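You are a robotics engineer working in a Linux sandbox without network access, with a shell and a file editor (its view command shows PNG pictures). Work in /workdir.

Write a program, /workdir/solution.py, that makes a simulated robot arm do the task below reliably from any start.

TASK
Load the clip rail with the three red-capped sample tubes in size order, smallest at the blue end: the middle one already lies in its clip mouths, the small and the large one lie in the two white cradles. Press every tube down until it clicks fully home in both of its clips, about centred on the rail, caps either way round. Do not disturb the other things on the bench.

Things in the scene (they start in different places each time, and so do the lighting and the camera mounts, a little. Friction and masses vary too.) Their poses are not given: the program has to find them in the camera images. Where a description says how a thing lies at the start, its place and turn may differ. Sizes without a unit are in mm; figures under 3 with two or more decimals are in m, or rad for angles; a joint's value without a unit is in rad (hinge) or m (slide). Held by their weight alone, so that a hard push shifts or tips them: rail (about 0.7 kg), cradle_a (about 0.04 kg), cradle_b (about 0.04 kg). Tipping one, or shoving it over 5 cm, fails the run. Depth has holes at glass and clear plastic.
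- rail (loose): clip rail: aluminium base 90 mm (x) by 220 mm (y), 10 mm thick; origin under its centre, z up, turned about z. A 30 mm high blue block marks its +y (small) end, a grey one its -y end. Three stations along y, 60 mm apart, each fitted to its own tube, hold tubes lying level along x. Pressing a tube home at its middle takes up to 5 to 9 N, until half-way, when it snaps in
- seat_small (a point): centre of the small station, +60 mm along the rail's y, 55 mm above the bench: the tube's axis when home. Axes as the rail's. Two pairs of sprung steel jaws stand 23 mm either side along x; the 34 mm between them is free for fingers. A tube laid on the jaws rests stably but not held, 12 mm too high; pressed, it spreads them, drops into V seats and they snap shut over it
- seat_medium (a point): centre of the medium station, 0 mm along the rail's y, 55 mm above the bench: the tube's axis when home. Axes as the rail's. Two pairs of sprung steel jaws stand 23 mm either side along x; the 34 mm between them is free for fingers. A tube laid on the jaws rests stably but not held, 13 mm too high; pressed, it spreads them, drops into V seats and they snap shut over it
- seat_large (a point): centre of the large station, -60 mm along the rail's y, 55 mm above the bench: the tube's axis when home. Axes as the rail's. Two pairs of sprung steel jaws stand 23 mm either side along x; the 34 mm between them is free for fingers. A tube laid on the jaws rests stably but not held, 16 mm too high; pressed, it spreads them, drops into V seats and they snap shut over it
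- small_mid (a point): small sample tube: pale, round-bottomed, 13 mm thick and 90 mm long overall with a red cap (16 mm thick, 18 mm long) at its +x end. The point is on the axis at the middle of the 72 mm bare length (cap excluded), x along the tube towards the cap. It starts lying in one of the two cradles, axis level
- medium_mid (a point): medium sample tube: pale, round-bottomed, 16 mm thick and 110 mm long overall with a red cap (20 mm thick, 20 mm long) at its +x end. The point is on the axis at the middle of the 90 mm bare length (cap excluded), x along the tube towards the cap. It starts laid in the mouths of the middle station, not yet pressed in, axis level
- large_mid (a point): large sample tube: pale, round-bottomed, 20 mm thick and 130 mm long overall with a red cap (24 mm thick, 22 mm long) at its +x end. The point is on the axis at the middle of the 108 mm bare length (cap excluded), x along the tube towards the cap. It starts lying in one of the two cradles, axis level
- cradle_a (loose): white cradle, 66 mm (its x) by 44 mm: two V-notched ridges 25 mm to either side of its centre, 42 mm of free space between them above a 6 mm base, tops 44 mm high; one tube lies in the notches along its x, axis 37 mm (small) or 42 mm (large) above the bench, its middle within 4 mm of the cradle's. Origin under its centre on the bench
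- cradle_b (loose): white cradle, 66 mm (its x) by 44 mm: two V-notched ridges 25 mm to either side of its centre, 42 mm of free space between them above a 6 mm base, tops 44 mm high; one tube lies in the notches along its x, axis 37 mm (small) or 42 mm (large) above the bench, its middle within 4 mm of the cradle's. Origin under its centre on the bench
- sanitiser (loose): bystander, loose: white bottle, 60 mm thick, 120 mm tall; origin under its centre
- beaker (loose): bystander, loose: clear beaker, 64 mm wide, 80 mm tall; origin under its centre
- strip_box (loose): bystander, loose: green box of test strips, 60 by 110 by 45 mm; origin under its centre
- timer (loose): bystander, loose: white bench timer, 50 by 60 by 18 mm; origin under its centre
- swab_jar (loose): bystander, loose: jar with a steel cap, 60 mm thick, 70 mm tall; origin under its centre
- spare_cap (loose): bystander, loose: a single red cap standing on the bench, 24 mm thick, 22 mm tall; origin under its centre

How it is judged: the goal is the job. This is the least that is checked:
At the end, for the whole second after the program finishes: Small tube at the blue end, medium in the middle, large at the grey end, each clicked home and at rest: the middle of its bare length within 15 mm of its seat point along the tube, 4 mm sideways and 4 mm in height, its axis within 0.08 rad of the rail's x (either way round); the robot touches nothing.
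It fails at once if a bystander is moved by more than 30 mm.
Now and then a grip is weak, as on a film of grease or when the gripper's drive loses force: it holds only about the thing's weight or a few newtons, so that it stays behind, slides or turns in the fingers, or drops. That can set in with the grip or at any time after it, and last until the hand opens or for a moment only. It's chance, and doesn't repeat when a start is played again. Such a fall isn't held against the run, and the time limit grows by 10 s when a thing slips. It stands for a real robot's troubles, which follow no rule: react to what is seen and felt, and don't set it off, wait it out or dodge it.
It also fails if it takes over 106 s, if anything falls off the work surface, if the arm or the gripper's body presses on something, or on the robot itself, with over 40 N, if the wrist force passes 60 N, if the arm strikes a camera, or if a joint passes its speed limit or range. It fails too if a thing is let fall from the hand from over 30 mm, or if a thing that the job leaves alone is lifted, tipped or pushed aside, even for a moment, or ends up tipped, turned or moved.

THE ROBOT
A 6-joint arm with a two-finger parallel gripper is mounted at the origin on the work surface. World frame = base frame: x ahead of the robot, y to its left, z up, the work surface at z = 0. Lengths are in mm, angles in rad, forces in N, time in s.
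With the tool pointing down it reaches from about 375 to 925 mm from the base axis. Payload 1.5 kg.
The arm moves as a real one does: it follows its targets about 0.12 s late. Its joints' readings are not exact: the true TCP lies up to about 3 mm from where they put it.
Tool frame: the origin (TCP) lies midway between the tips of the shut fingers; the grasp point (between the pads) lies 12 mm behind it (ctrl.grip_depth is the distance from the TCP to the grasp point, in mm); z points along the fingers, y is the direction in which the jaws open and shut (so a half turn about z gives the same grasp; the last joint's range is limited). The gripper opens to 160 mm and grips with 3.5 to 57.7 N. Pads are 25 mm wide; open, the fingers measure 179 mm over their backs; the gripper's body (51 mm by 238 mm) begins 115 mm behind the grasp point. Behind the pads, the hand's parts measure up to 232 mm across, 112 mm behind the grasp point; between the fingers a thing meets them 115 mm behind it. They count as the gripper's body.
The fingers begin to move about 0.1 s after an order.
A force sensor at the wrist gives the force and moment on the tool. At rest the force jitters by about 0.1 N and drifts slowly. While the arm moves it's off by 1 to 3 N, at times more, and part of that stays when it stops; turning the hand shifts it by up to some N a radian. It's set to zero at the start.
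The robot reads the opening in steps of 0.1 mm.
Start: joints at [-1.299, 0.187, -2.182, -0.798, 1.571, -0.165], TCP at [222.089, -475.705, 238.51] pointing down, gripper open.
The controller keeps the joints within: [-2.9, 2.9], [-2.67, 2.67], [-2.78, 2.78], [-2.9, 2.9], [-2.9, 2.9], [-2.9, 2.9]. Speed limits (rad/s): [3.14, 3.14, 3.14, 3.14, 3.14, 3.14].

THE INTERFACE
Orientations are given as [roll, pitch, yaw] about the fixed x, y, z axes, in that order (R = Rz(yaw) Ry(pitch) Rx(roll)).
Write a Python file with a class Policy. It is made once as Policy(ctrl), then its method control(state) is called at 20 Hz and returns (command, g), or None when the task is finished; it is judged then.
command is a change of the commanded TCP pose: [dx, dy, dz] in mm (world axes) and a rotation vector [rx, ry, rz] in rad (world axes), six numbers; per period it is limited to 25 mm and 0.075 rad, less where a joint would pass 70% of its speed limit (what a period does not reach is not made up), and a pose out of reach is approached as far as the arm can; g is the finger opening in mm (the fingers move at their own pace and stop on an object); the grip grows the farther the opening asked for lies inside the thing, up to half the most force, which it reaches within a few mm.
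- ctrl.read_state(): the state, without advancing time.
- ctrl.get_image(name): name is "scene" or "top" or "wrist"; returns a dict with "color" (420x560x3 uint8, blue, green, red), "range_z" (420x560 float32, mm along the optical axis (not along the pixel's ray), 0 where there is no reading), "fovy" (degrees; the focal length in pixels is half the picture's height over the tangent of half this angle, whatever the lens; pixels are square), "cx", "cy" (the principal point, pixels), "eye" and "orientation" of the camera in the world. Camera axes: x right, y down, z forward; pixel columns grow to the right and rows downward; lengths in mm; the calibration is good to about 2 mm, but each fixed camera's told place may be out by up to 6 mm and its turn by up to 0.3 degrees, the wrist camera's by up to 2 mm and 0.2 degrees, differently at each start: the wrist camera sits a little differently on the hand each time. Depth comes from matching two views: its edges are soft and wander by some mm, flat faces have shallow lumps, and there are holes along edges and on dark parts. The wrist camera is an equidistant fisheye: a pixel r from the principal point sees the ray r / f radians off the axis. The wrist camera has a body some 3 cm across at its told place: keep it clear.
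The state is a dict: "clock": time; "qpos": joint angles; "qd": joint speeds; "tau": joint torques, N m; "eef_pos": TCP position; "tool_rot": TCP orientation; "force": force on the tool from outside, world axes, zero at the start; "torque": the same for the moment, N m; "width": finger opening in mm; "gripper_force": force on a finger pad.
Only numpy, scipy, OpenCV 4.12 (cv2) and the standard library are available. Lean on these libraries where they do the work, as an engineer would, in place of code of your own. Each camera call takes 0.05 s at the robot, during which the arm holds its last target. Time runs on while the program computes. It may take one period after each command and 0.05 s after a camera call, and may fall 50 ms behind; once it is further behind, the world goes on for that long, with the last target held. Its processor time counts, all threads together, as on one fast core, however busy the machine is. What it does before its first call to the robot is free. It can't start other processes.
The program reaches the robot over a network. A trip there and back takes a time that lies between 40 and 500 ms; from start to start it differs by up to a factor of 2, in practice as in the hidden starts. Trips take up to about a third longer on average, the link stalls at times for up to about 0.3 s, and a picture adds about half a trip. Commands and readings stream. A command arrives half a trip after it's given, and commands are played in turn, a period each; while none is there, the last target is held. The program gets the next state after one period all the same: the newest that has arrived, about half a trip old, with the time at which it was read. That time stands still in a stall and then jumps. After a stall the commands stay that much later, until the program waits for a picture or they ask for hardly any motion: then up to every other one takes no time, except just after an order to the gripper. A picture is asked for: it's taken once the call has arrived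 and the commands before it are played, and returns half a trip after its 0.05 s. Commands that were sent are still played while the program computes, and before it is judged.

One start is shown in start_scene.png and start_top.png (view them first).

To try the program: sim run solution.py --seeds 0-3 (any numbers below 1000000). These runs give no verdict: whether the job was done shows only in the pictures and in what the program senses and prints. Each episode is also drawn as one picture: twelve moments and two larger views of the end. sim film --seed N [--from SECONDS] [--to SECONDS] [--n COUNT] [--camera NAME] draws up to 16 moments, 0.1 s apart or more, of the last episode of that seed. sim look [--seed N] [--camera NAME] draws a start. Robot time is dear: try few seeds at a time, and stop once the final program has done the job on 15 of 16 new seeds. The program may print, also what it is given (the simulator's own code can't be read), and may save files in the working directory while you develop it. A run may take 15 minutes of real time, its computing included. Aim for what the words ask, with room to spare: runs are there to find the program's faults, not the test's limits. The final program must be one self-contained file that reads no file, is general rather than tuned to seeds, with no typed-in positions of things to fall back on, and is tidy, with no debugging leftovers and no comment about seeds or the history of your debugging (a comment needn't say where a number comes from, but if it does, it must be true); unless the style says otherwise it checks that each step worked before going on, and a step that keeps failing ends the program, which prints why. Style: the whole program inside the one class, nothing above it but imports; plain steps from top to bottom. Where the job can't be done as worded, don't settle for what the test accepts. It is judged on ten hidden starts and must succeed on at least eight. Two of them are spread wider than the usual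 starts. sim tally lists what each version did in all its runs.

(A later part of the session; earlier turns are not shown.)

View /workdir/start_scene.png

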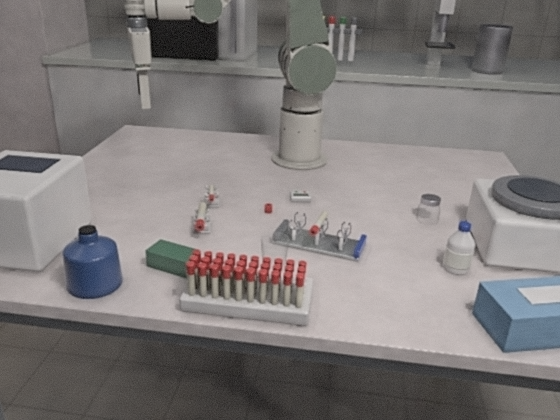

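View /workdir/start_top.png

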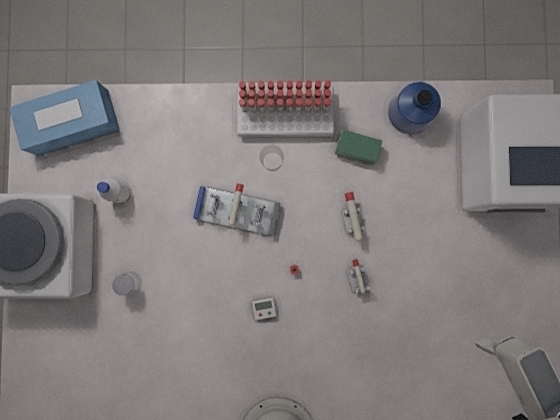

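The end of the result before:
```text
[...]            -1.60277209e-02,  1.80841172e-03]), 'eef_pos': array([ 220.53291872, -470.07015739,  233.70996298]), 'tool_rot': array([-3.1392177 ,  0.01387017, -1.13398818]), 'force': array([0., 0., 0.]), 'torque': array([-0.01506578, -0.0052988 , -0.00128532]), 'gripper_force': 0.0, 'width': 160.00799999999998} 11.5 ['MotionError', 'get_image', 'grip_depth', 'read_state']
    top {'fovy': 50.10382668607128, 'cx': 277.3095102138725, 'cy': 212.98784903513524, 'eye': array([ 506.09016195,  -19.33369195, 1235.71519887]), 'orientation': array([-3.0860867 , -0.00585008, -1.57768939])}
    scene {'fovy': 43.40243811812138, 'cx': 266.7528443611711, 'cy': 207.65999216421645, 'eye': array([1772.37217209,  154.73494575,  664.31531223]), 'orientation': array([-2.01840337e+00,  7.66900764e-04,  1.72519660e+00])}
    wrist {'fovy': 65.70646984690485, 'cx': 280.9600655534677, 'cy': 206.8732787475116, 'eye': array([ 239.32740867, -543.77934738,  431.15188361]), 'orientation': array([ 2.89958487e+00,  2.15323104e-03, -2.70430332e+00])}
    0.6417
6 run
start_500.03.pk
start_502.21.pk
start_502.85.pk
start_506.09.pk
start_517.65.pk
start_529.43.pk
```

```bash
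cd /workdir; cat > lib.py <<'E'
import numpy as np, cv2, pickle, glob
from scipy.spatial.transform import Rotation as Rot
def rays(im,fish):
    h,w=im['range_z'].shape; f=h/2/np.tan(np.radians(im['fovy'])/2)
    u,v=np.meshgrid((np.arange(w)-im['cx'])/f,(np.arange(h)-im['cy'])/f)
    if fish:
        r=np.hypot(u,v)+1e-9; k=np.tan(r)/r; u=u*k; v=v*k
    return np.dstack([u,v,np.ones_like(u)])@Rot.from_euler('xyz',im['orientation']).as_matrix().T
def cloud(im,fish):
    return im['eye']+rays(im,fish)*im['range_z'][...,None]
def hm(im,fish,lo=-10,hi=90):
    P=cloud(im,fish); c=cv2.applyColorMap(np.clip((P[...,2]-lo)/(hi-lo)*255,0,255).astype('u1'),cv2.COLORMAP_TURBO); c[im['range_z']==0]=0
    return c
E
python3 -c "
from lib import *
o=[]
for f in sorted(glob.glob('data/start*'))[:3]:
    d=pickle.load(open(f,'rb')); im=d['top']
    o.append(cv2.resize(np.hstack([im['color'][130:330,110:450],hm(im,0)[130:330,110:450]]),None,fx=2.5,fy=2.5,interpolation=0))
cv2.imwrite('m.png',np.vstack(o))
R=Rot.from_euler('xyz',d['st']['tool_rot']); print(R.inv().apply(d['wrist']['eye']-d['st']['eef_pos']), (R.inv()*Rot.from_euler('xyz',d['wrist']['orientation'])).as_matrix())
"
```

View /workdir/m.png

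```text
[  71.9943595    13.68024257 -198.49437402] [[ 5.15491691e-04 -9.74090447e-01 -2.26158208e-01]
 [ 9.99999842e-01  4.51008465e-04  3.36793314e-04]
 [-2.26067883e-04 -2.26158345e-01  9.74090525e-01]]
```

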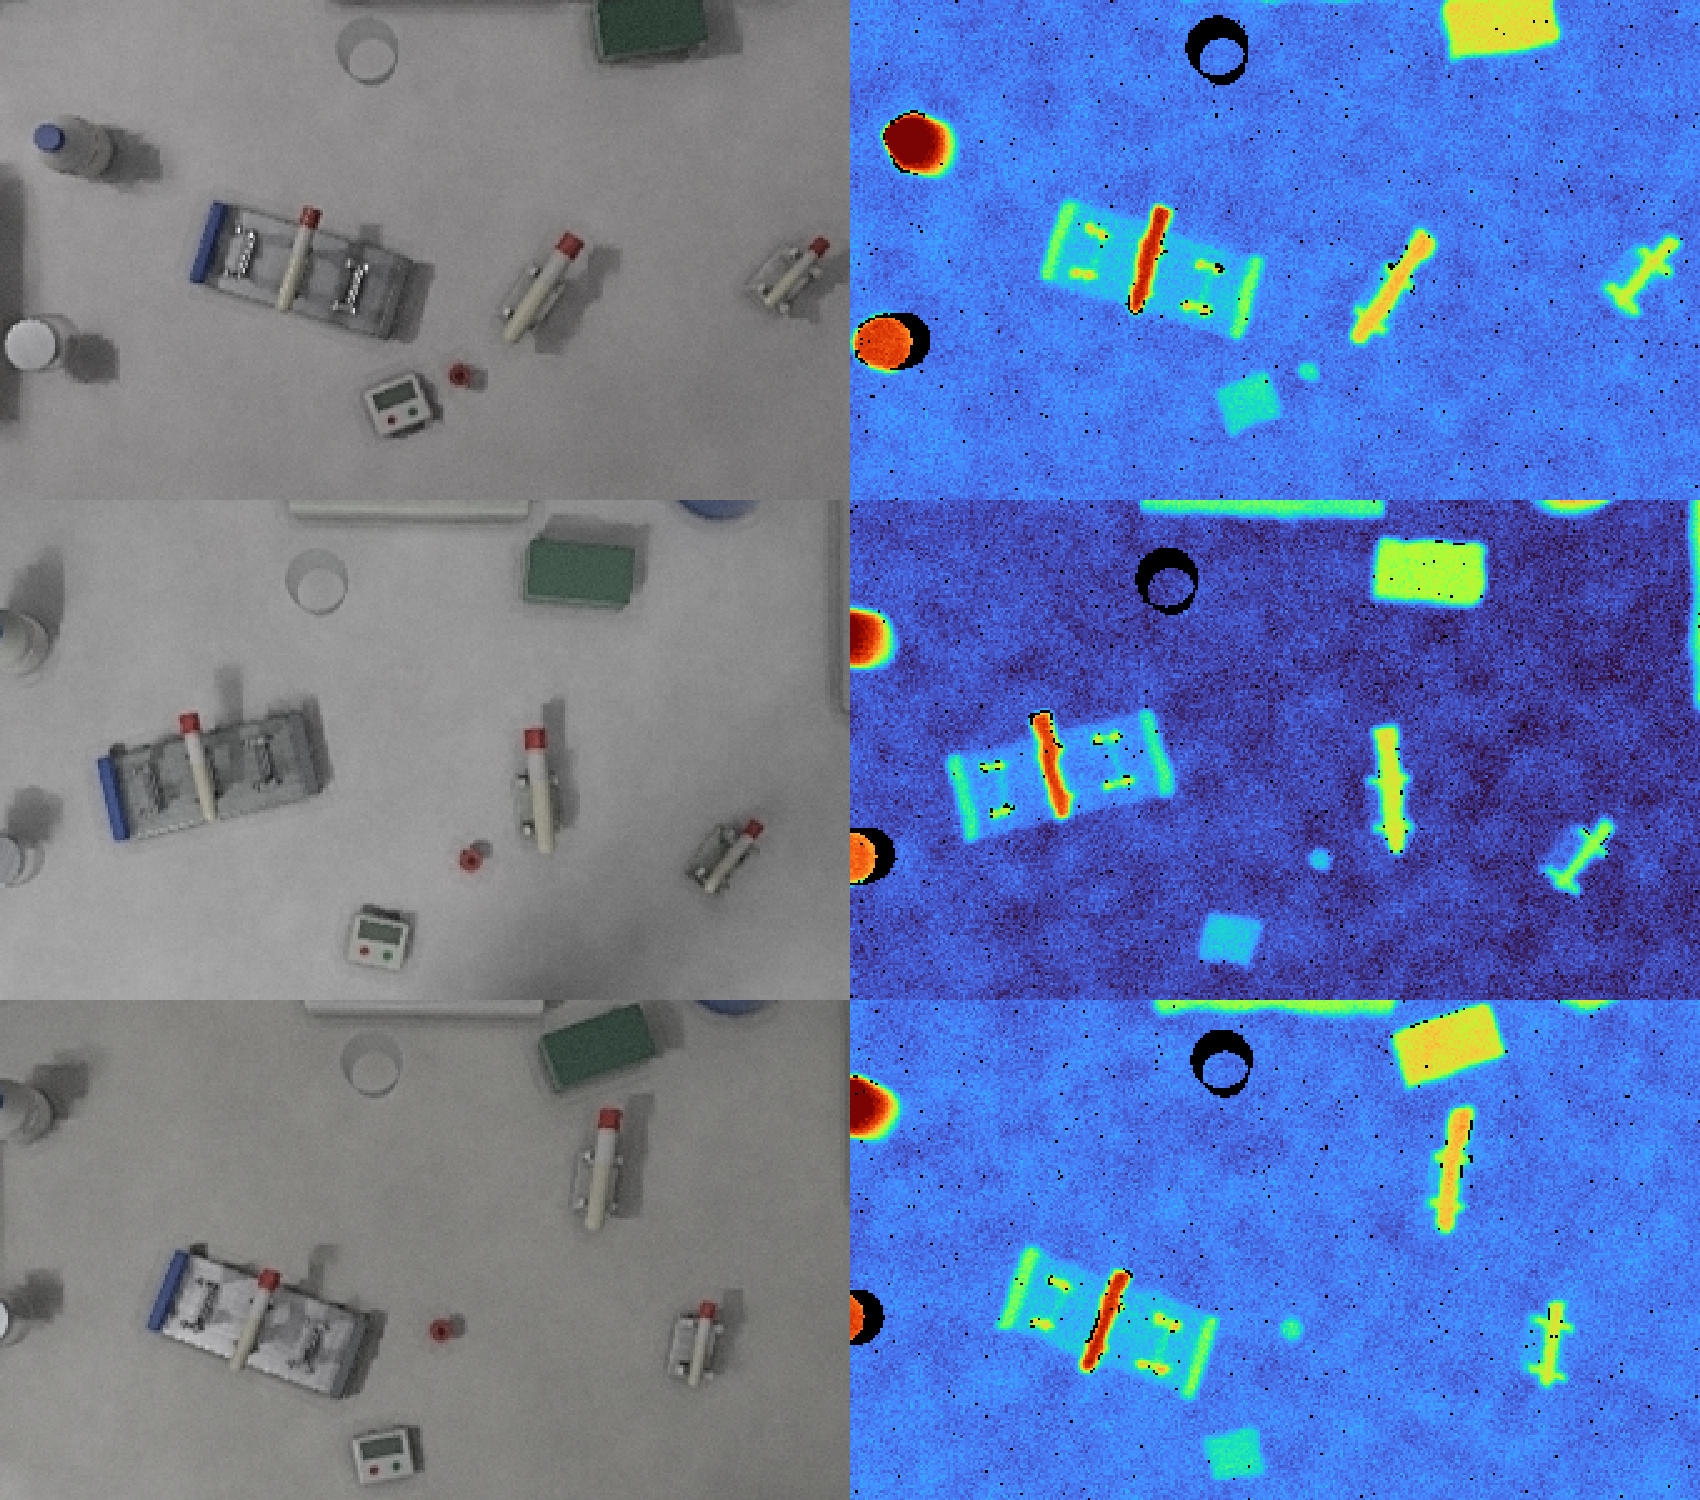

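```bash
cd /workdir; python3 -c "
from lib import *
d=pickle.load(open('data/start_502.85.pk','rb')); P=cloud(d['top'],0)
for u,v in [(239,188),(233,222),(350,197),(358,237),(356,263),(361,292)]: print(P[v,u])
"

```

```text
[650.26429387  87.61240735   4.18679345]
[557.28183323 102.40099465   3.66152766]
[ 623.85654511 -207.29502085   53.24573678]
[ 520.27009006 -235.78448982   10.29567627]
[ 450.45467705 -230.59630819    8.99018509]
[ 373.12367425 -244.41994344    6.39938964]
```

```bash
cd /workdir; python3 -c "
from lib import *
d=pickle.load(open('data/start_502.85.pk','rb')); P=cloud(d['top'],0)
for u,v in [(268,278),(240,360),(610,120),(595,220),(708,310),(696,375)]: print(P[int(v/2.5+130),int(u/2.5+110)])
"

```

```text
[505.1537015  134.60570378  79.38222495]
[421.98575391 159.88596431  84.8901578 ]
[ 672.92074071 -216.49563283   60.68252807]
[ 568.6890554  -201.75326487   55.53581302]
[ 476.53477005 -320.1012385    48.1943783 ]
[ 409.19693014 -306.76895816   48.10460531]
```

```bash
cd /workdir; cat > explore.py <<'E'
import numpy as np, pickle
from scipy.spatial.transform import Rotation as Rot
class Policy:
    def __init__(s,ctrl):
        s.c=ctrl; s.g=160; s.gen=s.run(); s.log=[]; s.n=0
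    def control(s,st):
        s.st=st; s.log.append(st)
        c=next(s.gen,None)
        if c is None:
            pickle.dump(s.log,open('data/log.pk','wb')); return None
        return c,s.g
    def wait(s,n):
        for _ in range(n): yield np.zeros(6)
    def move(s,p,yaw,v=250,it=2):
        for k in range(it):
            d=np.r_[np.array(p)-s.st['eef_pos'],(Rot.from_euler('xyz',[np.pi,0,yaw])*Rot.from_euler('xyz',s.st['tool_rot']).inv()).as_rotvec()]
            n=int(max(np.linalg.norm(d[:3])/v*20,np.linalg.norm(d[3:])/0.04,3))
            for w in np.diff((1-np.cos(np.linspace(0,np.pi,n+1)))/2): yield d*w
            yield from s.wait(10)
            print(round(s.st['clock'],2),'err',(s.st['eef_pos']-p).round(2),s.st['force'].round(1))
    def snap(s):
        d=s.c.get_image('wrist'); d['st']=s.st
        pickle.dump(d,open('data/ex_%02d.pk'%s.n,'wb')); s.n+=1
    def run(s):
        s.g=50
        yield from s.move([435,-312,120],-0.2); s.snap()
        yield from s.move([435,-312,70],-0.2,it=1); s.snap()
        yield from s.move([610,-208,90],-0.14); s.snap()
        yield from s.move([610,-208,140],-0.14,it=1)
        yield from s.move([453,150,140],-0.3); s.snap()
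        yield from s.move([453,150,100],-0.3,it=1); s.snap()
        s.g=0; yield from s.wait(20); s.snap()
E
sim run explore.py --seeds 0; python3 -c "
from lib import *
o=[]
for f in sorted(glob.glob('data/ex*')):
    im=pickle.load(open(f,'rb')); o.append(np.vstack([im['color'],hm(im,1,-10,120)]))
cv2.imwrite('m.png',np.vstack([np.hstack(o[:3]),np.hstack(o[3:])]))"
```

View /workdir/m.png

```text
seed 0: ran (12.8 s)
  peaks (forces smoothed over 0.04 s; joint_speed as a share of its limit): {'wrist_N': 7.67, 'joint_speed': 0.35}
  printed:
    1.58 err [ 1.31 -5.37  4.67] [-1.1  0.  -0.1]
    2.23 err [ 0.45 -0.81  0.57] [-1.4  0.1 -0.5]
    3.19 err [ 0.5  -0.05  0.85] [-1.4 -0.5 -0.1]
    4.75 err [-1.98  1.06 -2.53] [-1.4 -0.7  0. ]
    5.4 err [ 1.23 -0.96  1.41] [-1.5 -0.1 -0.1]
    6.31 err [-0.46  0.87 -0.56] [-1.3 -0.3 -0.4]
    8.36 err [ 0.95 -0.36  1.  ] [-1.1 -0.5  0. ]
    9.01 err [-0.38 -0.27 -0.64] [-1.  -0.1 -0.1]
    9.92 err [0.68 0.34 0.96] [-1.3 -0.3  0.1]
seed 0 drawn, picture: /workdir/pics/film_7_0.png
1 run
```

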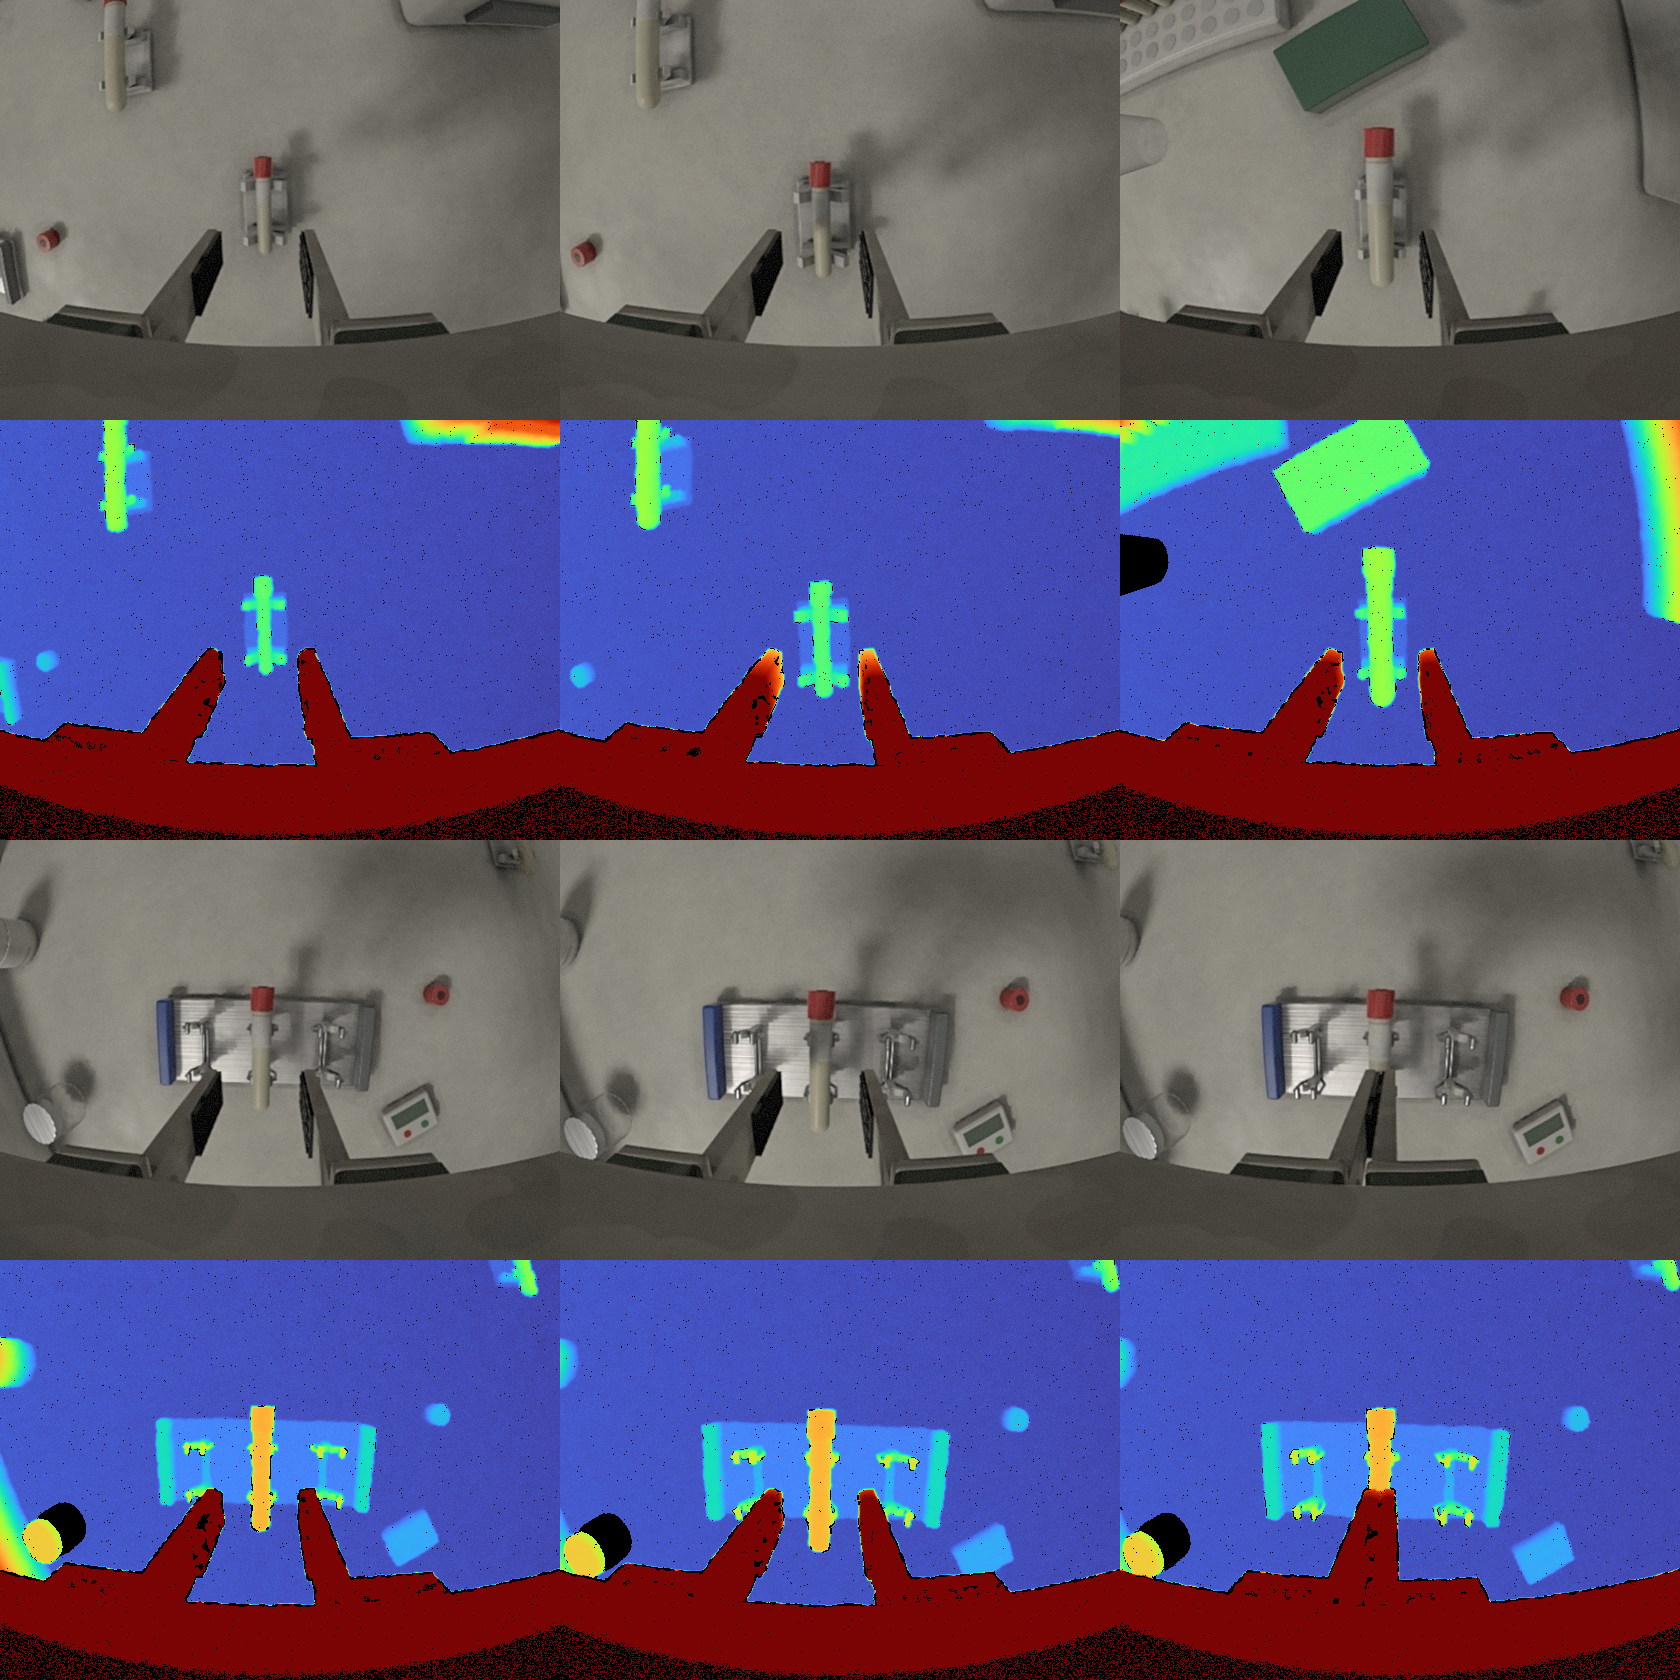

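```bash
cd /workdir; python3 -c "
from lib import *
np.set_printoptions(suppress=True,precision=2,linewidth=200)
L=pickle.load(open('data/log.pk','rb'))
for s in L[20:105:2]+L[-32::2]: print('%.2f'%s['clock'],s['eef_pos'],s['tool_rot']*100,s['force'],'%.1f'%s['width'],s['gripper_force'])
o=[]
for i in (4,5):
    im=pickle.load(open('data/ex_%02d.pk'%i,'rb')); o.append(cv2.resize(im['color'][140:310,130:410],None,fx=5,fy=5,interpolation=cv2.INTER_CUBIC))
cv2.imwrite('m.png',cv2.convertScaleAbs(np.vstack(o),alpha=1.4))
for i in range(6):
    im=pickle.load(open('data/ex_%02d.pk'%i,'rb')); P=cloud(im,1); m=(im['range_z']>0)&(abs(P[...,2])<5); Q=P[m]-im['st']['eef_pos']*[1,1,0]
    c=np.linalg.lstsq(np.c_[Q[:,:2]/100,np.ones(len(Q))],Q[:,2],rcond=None);print(c[0],np.sqrt(c[1]/len(Q)))
im=pickle.load(open('data/ex_04.pk','rb')); P=cloud(im,1); m=im['range_z']>0
Q=Rot.from_euler('z',0.33).apply(P[m]-[453,150,0]); C=im['color'][m]
img=np.full((1500,1500,3),255,'u1')
for q,c in zip(Q,C):
    if abs(q[0])<70 and abs(q[1])<124 and q[2]>4:
        c=tuple(int(x) for x in c)
        if q[2]<90: cv2.circle(img,(int(750-q[1]*6),int(430-q[0]*6)),2,c,-1)
        if q[2]<105: cv2.circle(img,(int(750-q[1]*6),int(1500-q[2]*6)),1,c,-1)
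cv2.imwrite('m2.png',img)
"
```

View /workdir/m.png

View /workdir/m2.png

```text
0.93 [ 377.1  -359.24  154.51] [-313.9    -0.57  -45.59] [-0.47 -0.25 -1.2 ] 50.1 0.0
1.03 [ 400.1  -340.42  140.75] [-313.75   -0.46  -35.23] [-0.23  1.24 -0.16] 50.1 0.0
1.13 [ 418.55 -326.61  130.74] [-313.76   -0.57  -27.21] [ 0.23  1.06 -0.87] 49.9 0.0
1.23 [ 430.3  -317.85  124.4 ] [-313.79   -0.65  -22.11] [-0.15  0.89 -1.26] 49.9 0.0
1.33 [ 435.13 -315.98  123.24] [-314.03   -0.95  -20.26] [-1.03  0.44 -0.58] 49.9 0.0
1.43 [ 436.15 -317.29  124.42] [314.    -1.28 -20.05] [-1.1  -0.58  0.1 ] 49.9 0.0
1.53 [ 436.23 -317.23  124.52] [313.99  -1.3  -20.  ] [-1.37  0.09 -0.27] 49.9 0.0
1.63 [ 436.38 -317.4   124.74] [313.96  -1.35 -20.  ] [-1.22 -0.05 -0.1 ] 49.9 0.0
1.73 [ 436.43 -317.57  124.83] [313.94  -1.38 -20.01] [-1.21  0.01 -0.44] 49.9 0.0
1.83 [ 436.29 -317.75  124.85] [313.86  -1.34 -20.05] [-1.17 -0.09 -0.4 ] 49.9 0.0
1.93 [ 436.57 -316.25  123.59] [313.75  -0.97 -20.15] [-0.29 -0.21  0.44] 49.9 0.0
2.03 [ 435.41 -313.23  120.83] [314.05  -0.24 -20.05] [-1.15  0.39 -0.8 ] 49.9 0.0
2.13 [ 435.45 -312.91  120.6 ] [314.04  -0.18 -20.04] [-1.15 -0.13 -0.38] 49.9 0.0
2.23 [ 435.45 -312.81  120.57] [314.04  -0.17 -20.03] [-1.37  0.06 -0.51] 49.9 0.0
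2.59 [ 435.28 -312.34  120.18] [314.1   -0.07 -20.  ] [-1.25 -0.11 -0.52] 49.9 0.0
2.69 [ 435.3  -312.33  120.14] [314.1   -0.07 -20.  ] [-1.52 -0.02 -0.32] 49.9 0.0
2.79 [ 439.38 -315.45  114.78] [313.2   -1.46 -19.88] [-0.29 -0.04  5.31] 49.9 0.0
2.89 [ 435.84 -312.87   82.33] [314.07  -0.08 -20.  ] [-0.94 -2.   -2.64] 49.9 0.0
2.99 [ 430.81 -307.17   64.28] [-313.03    1.69  -19.92] [-2.09  1.05 -4.1 ] 49.9 0.0
3.09 [ 434.75 -311.36   68.9 ] [-314.05    0.22  -19.95] [-0.9  -0.13  0.96] 49.9 0.0
3.19 [ 435.5  -312.05   70.85] [314.06  -0.11 -19.94] [-1.43 -0.49 -0.13] 49.9 0.0
3.55 [ 435.5  -311.97   70.69] [314.09  -0.09 -19.93] [-1.31 -0.13 -0.1 ] 49.9 0.0
3.65 [ 435.31 -311.81   70.24] [314.13  -0.01 -19.95] [-1.45 -0.11 -0.37] 49.9 0.0
3.75 [ 436.48 -310.32   69.76] [-314.15    0.23  -20.21] [-3.27 -1.19 -0.71] 49.9 0.0
3.85 [ 448.66 -302.45   70.43] [-314.      0.45  -19.89] [-2.65 -1.35 -0.29] 49.9 0.0
3.95 [ 472.63 -288.83   73.26] [-314.04    0.35  -19.  ] [-2.41 -0.61 -0.57] 49.9 0.0
4.05 [ 503.78 -270.2    76.67] [-314.      0.32  -17.77] [-1.52 -0.57 -0.12] 49.9 0.0
4.15 [ 537.81 -249.72   80.48] [-313.97    0.23  -16.4 ] [-0.78 -0.69 -0.46] 49.9 0.0
4.25 [ 569.42 -230.43   83.99] [-313.94    0.15  -15.13] [ 0.01 -0.22  0.48] 49.9 0.0
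4.35 [ 593.74 -215.33   86.61] [-313.9     0.09  -14.14] [ 0.48  0.12 -0.63] 49.9 0.0
4.45 [ 607.07 -206.87   87.95] [-313.89    0.06  -13.59] [ 0.9   1.21 -0.27] 49.9 0.0
4.55 [ 608.6  -205.93   87.67] [-313.89    0.33  -13.78] [-0.79  0.21 -0.14] 49.9 0.0
4.65 [ 607.93 -206.21   87.26] [-313.88    0.52  -13.94] [-1.22  0.13 -0.29] 49.9 0.0
4.75 [ 608.02 -206.94   87.47] [-313.91    0.48  -14.05] [-1.37 -0.67  0.01] 49.9 0.0
4.85 [ 608.48 -207.29   87.85] [-313.93    0.38  -14.07] [-1.17 -0.46 -0.25] 49.9 0.0
4.95 [ 608.68 -207.5    88.03] [-313.95    0.34  -14.08] [-1.29 -0.08 -0.41] 49.9 0.0
5.05 [ 609.27 -207.77   88.82] [-314.      0.21  -14.08] [-1.55 -0.15 -0.55] 49.9 0.0
5.15 [ 610.96 -208.78   90.99] [314.13  -0.22 -14.08] [-1.67 -0.52 -0.06] 49.9 0.0
5.25 [ 611.19 -208.92   91.36] [314.1   -0.27 -14.08] [-1.6  -0.73 -0.05] 49.9 0.0
5.35 [ 611.17 -208.94   91.34] [314.09  -0.27 -14.08] [-1.35 -0.12  0.19] 49.9 0.0
5.71 [ 611.16 -208.95   91.34] [314.09  -0.26 -14.07] [-1.31 -0.43 -0.06] 49.9 0.0
5.81 [ 611.21 -208.77   91.33] [314.09  -0.26 -14.03] [-1.26  0.04 -0.29] 49.9 0.0
5.91 [ 608.52 -207.5    91.73] [-313.92    0.65  -14.04] [ 0.23 -0.95 -3.  ] 49.9 0.0
9.37 [452.62 149.76 139.36] [314.11   0.14 -30.05] [-0.87 -0.19 -0.14] 49.9 0.0
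9.47 [452.94 149.81 139.45] [314.15   0.   -30.04] [-1.68 -0.93 -0.25] 49.9 0.0
9.57 [459.99 151.66 131.25] [-313.12   -2.03  -29.91] [1.5  0.98 6.5 ] 49.9 0.0
9.67 [450.65 149.7  101.54] [313.78   0.91 -30.03] [-1.94 -0.71 -5.12] 49.9 0.0
9.77 [450.47 149.86  96.92] [313.78   0.9  -29.98] [-1.34  0.09 -1.03] 49.9 0.0
9.87 [453.46 150.42 100.33] [-314.06   -0.09  -29.96] [-1.1   0.12 -0.03] 49.9 0.0
10.22 [453.82 150.42 101.24] [-314.     -0.25  -29.96] [-1.32  0.01  0.01] 49.9 0.0
10.32 [453.67 150.34 100.9 ] [-314.04   -0.19  -29.97] [-1.15 -0.12  0.08] 49.9 0.0
10.43 [453.56 150.32 100.61] [-314.06   -0.14  -29.97] [-0.87 -0.16  0.06] 49.7 0.0
10.53 [453.44 150.3  100.4 ] [-314.09   -0.1   -29.97] [-1.16 -0.03 -0.12] 35.9 0.0
10.62 [453.37 150.29 100.31] [-314.1    -0.08  -29.97] [-1.11 -0.01  0.07] 16.4 0.0
10.72 [453.17 150.26 100.18] [-314.12   -0.05  -29.97] [-1.19 -0.19 -0.06] 2.4 0.0
10.82 [453.11 150.25 100.14] [-314.12   -0.03  -29.97] [-1.1  -0.15  0.04] 0.5 0.0
10.93 [453.08 150.24 100.12] [-314.13   -0.03  -29.97] [-1.13  0.03 -0.07] 0.5 0.0
11.03 [453.06 150.24 100.11] [-314.13   -0.03  -29.97] [-1.15  0.1   0.09] 0.5 0.0
11.12 [453.05 150.22 100.1 ] [-314.13   -0.03  -29.96] [-1.07 -0.09 -0.04] 0.5 0.0
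[0.11 0.48 1.54] [0.76]
[0.1  0.49 1.37] [0.73]
[0.02 0.51 1.16] [0.75]
[-0.09  0.5   1.74] [0.79]
[-0.1   0.5   1.63] [0.77]
[-0.1   0.5   1.63] [0.76]
```

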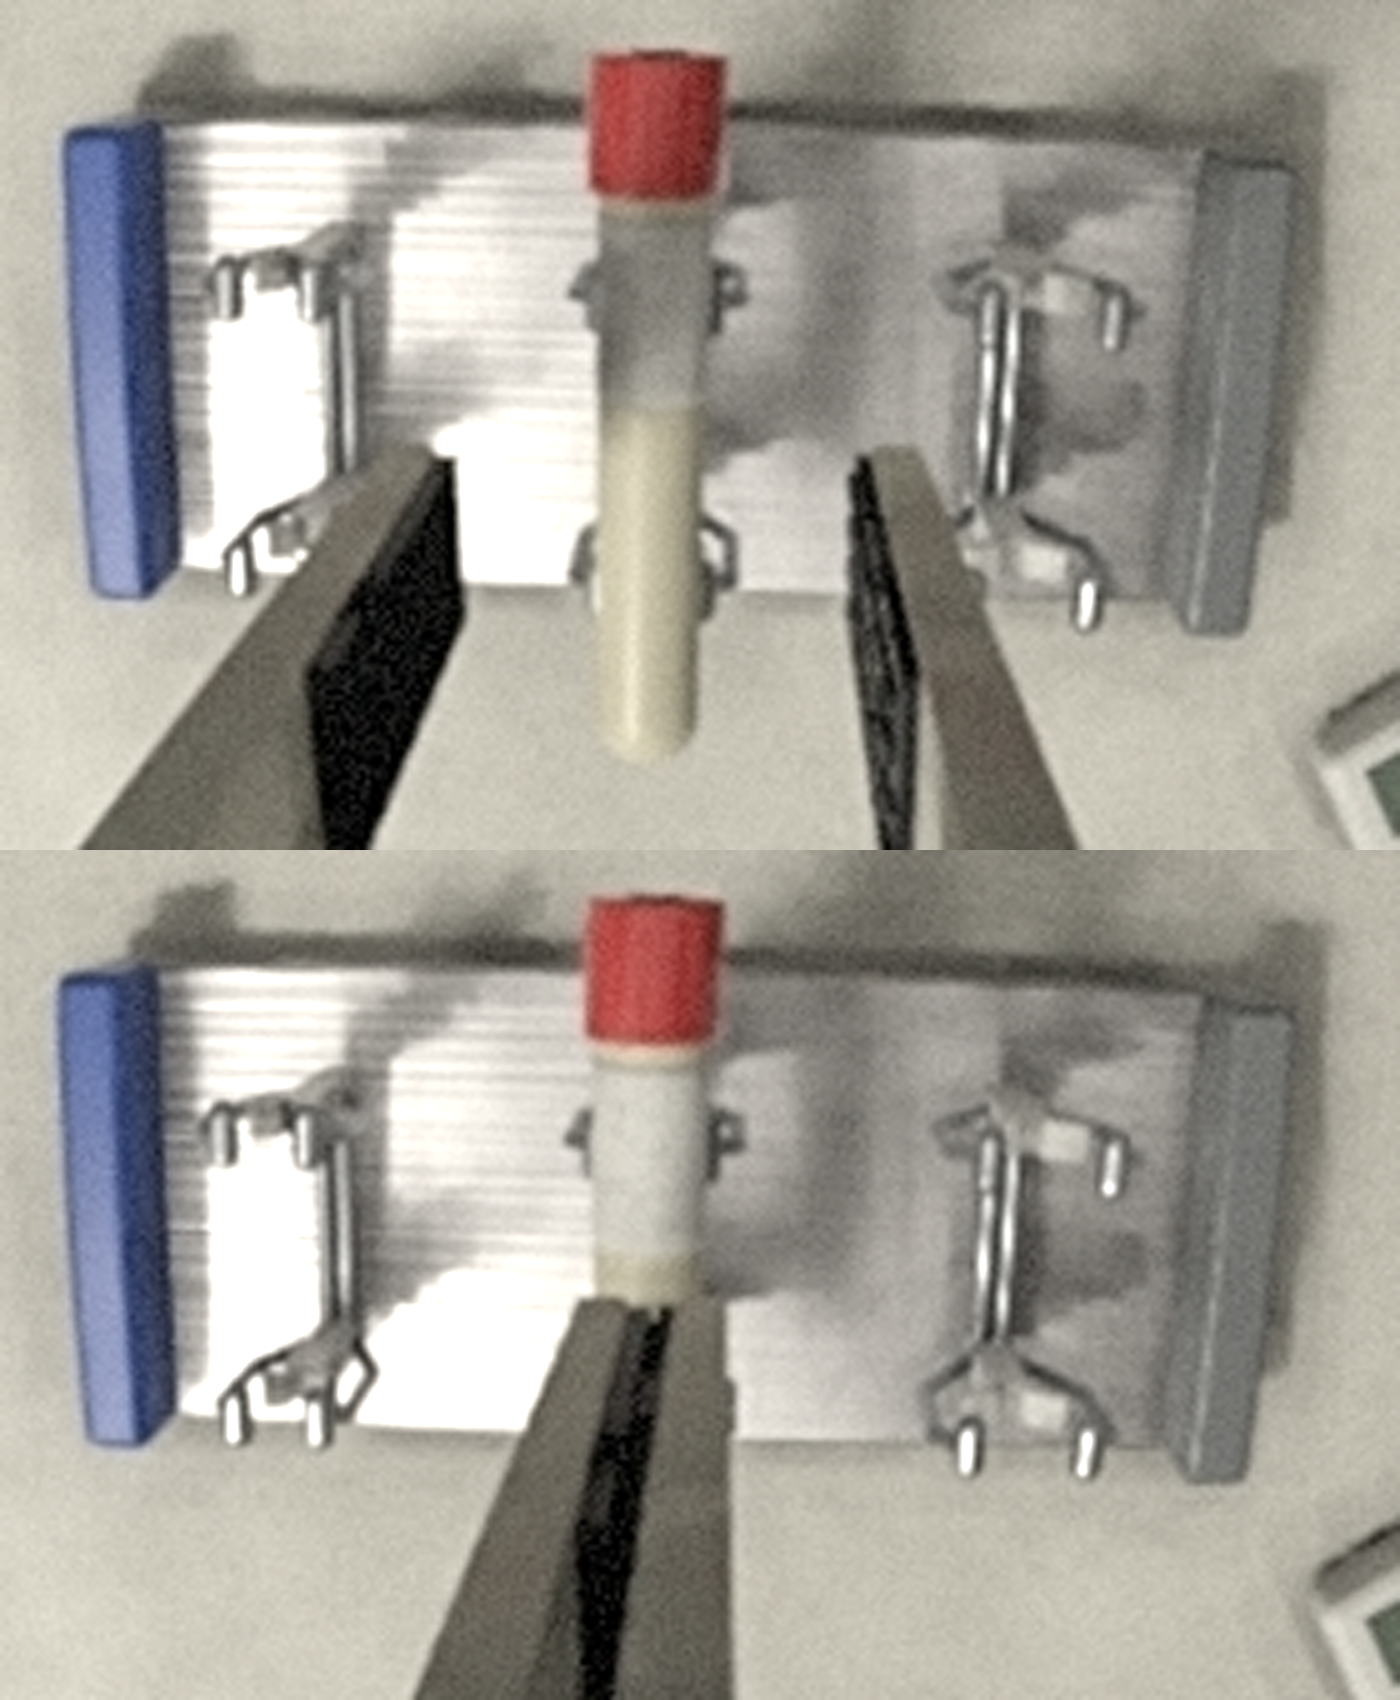

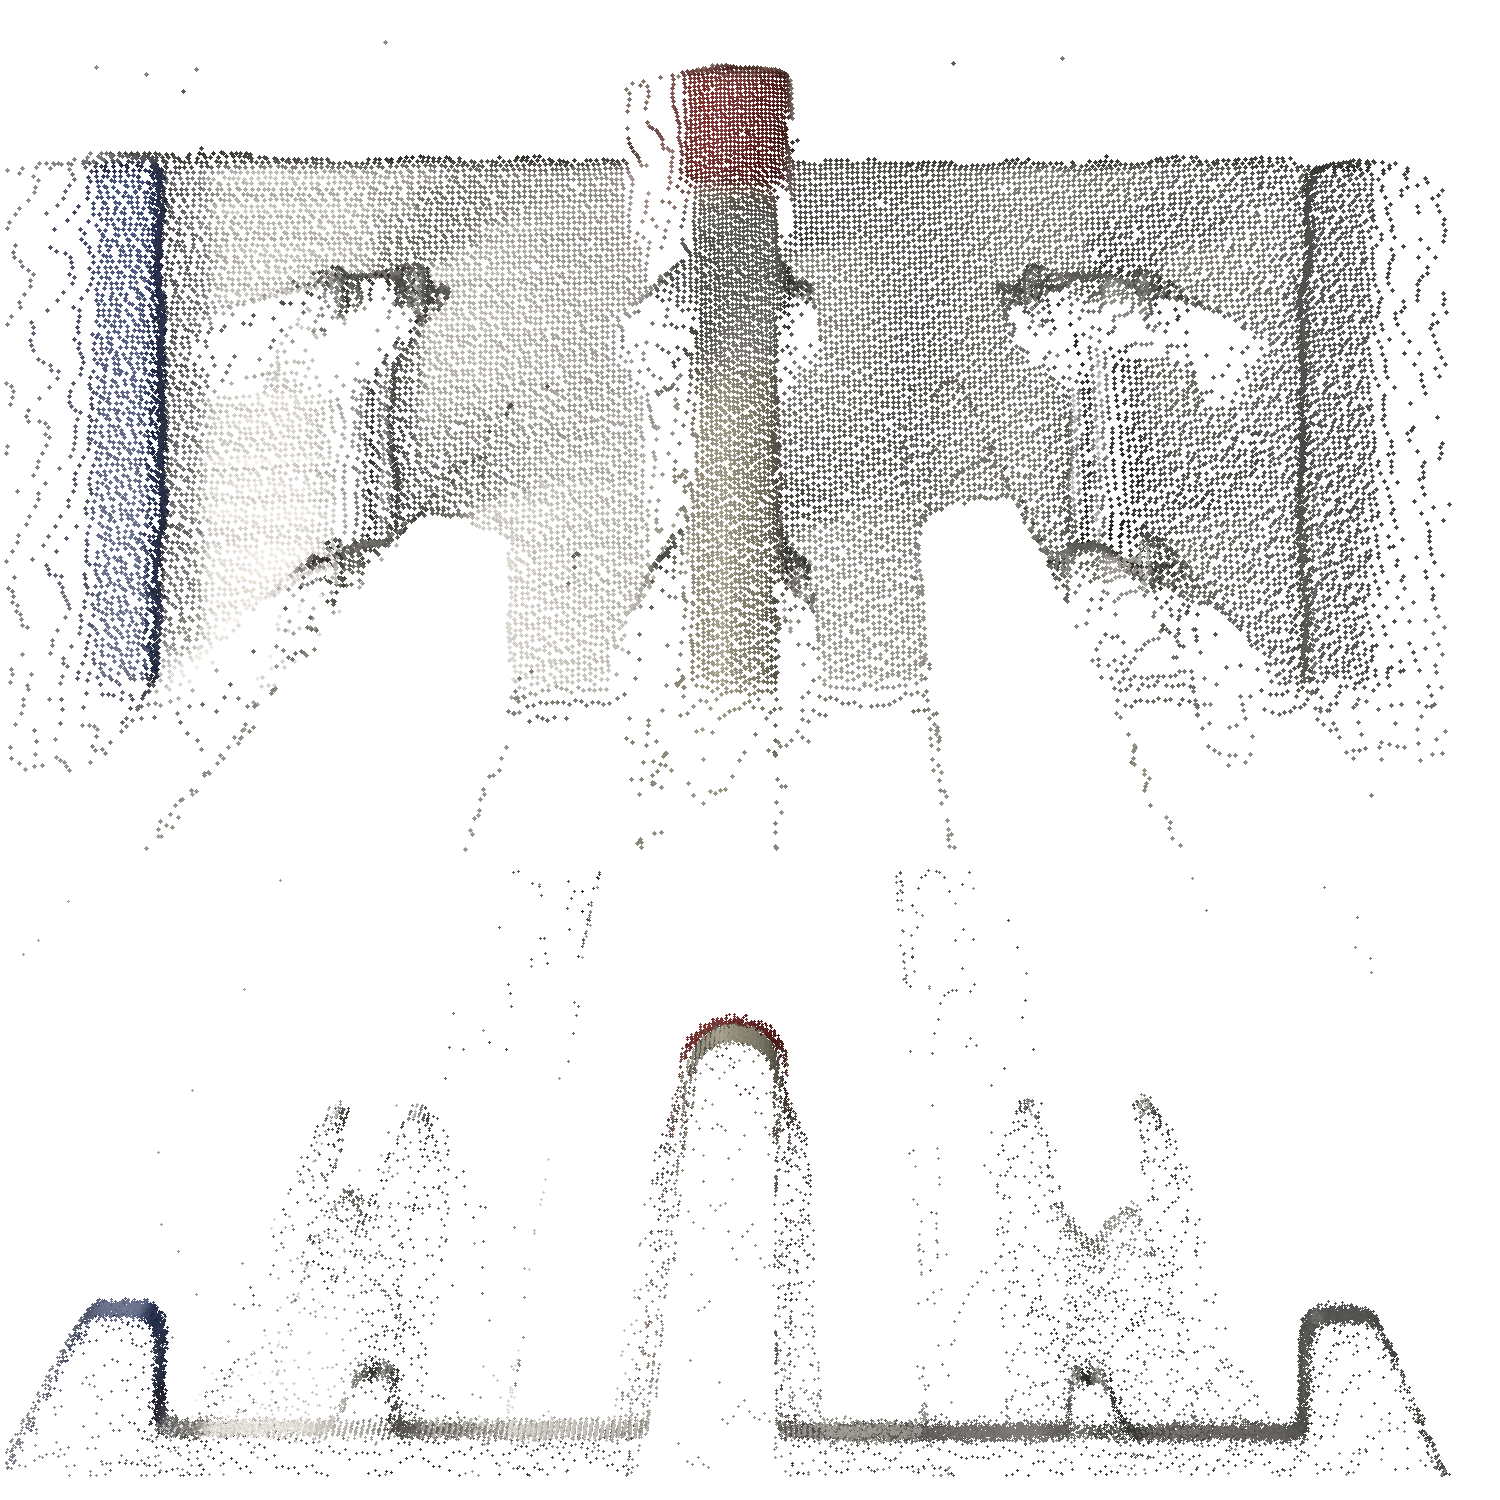

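```bash
cd /workdir; cat > t.py <<'E'
from lib import *
np.set_printoptions(suppress=True,precision=2,linewidth=200)
img=np.full((1200,1600,3),255,'u1')
for k,f in enumerate(sorted(glob.glob('data/start*'))+['data/ex_00.pk','data/ex_03.pk','data/ex_04.pk']):
    d=pickle.load(open(f,'rb')); im=d.get('wrist',d); st=d['st']
    Rc=Rot.from_euler('xyz',im['orientation']); R=Rot.from_euler('xyz',st['tool_rot'])
    print(R.inv().apply(im['eye']-st['eef_pos']),(R.inv()*Rc).as_rotvec()*100)
    e=pickle.load(open('data/ex_05.pk','rb')); R5=Rot.from_euler('xyz',e['st']['tool_rot'])
    im=dict(im,eye=R5.inv().apply(e['eye']-e['st']['eef_pos']),orientation=(R5.inv()*Rot.from_euler('xyz',e['orientation'])).as_euler('xyz'))
    P=cloud(im,1); w=st['width']/2
    m=(im['range_z']>0)&(P[...,2]<5)&(P[...,2]>-70); Q=P[m]; C=im['color'][m]
    r=[]
    for s in (1,-1):
        y=Q[:,1]*s-w; z=(Q[:,2]>-45)&(Q[:,2]<-10)
        a=z&(abs(y)<4)&(abs(Q[:,0])<7); b=z&(y>3)&(y<9)&(Q[:,0]>5)
        r+=[np.median(y[a])*s,np.median(Q[b,0]),a.sum(),b.sum()]
    print('   ',f,np.array(r))
    if k in(0,6):
        for q,c in zip(Q,C):
            c=tuple(int(x) for x in c); y=q[1]-np.sign(q[1])*(w-15); o=300+600*(k>0)
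            if -45<q[2]<-10: cv2.circle(img,(int(400+y*8),int(o-q[0]*8)),1,c,-1)
            cv2.circle(img,(int(1200+np.sign(q[1])*200+q[0]*8),int(o+250+q[2]*8)),1,c,-1)
cv2.imwrite('m.png',img)
E
python3 t.py
```

View /workdir/m.png

```text
[  71.99   13.68 -198.5 ] [-17.93 -17.89 156.29]
    data/start_500.03.pk [  0.33  11.26 427.   166.     0.05  11.17 538.   110.  ]
[  72.     13.68 -198.5 ] [-17.93 -17.89 156.29]
    data/start_502.21.pk [ -1.26  12.15 444.   109.    -1.5   11.87 505.   166.  ]
[  71.99   13.68 -198.49] [-17.93 -17.89 156.29]
    data/start_502.85.pk [  0.2   12.04 475.   169.     1.14  12.08 488.    85.  ]
[  71.99   13.68 -198.49] [-17.93 -17.89 156.29]
    data/start_506.09.pk [  0.76  13.95 424.   189.     0.15  14.25 492.   122.  ]
[  72.     13.68 -198.5 ] [-17.93 -17.89 156.29]
    data/start_517.65.pk [ -0.06  13.7  467.   156.     0.07  13.23 465.   129.  ]
[  72.     13.68 -198.5 ] [-17.93 -17.89 156.29]
    data/start_529.43.pk [ -0.11  13.1  434.   165.    -0.05  13.1  492.   129.  ]
[  72.01   13.53 -198.26] [-17.95 -17.95 156.27]
    data/ex_00.pk [ -0.03  12.24  80.   217.     0.92  12.2  274.   170.  ]
[  72.02   13.69 -198.43] [-17.94 -17.9  156.29]
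    data/ex_03.pk [  0.12  12.27  77.   225.     0.92  12.15 287.   177.  ]
[  72.04   13.65 -198.75] [-17.88 -17.88 156.28]
    data/ex_04.pk [  0.18  12.42  72.   217.     0.92  12.4  261.   175.  ]
```

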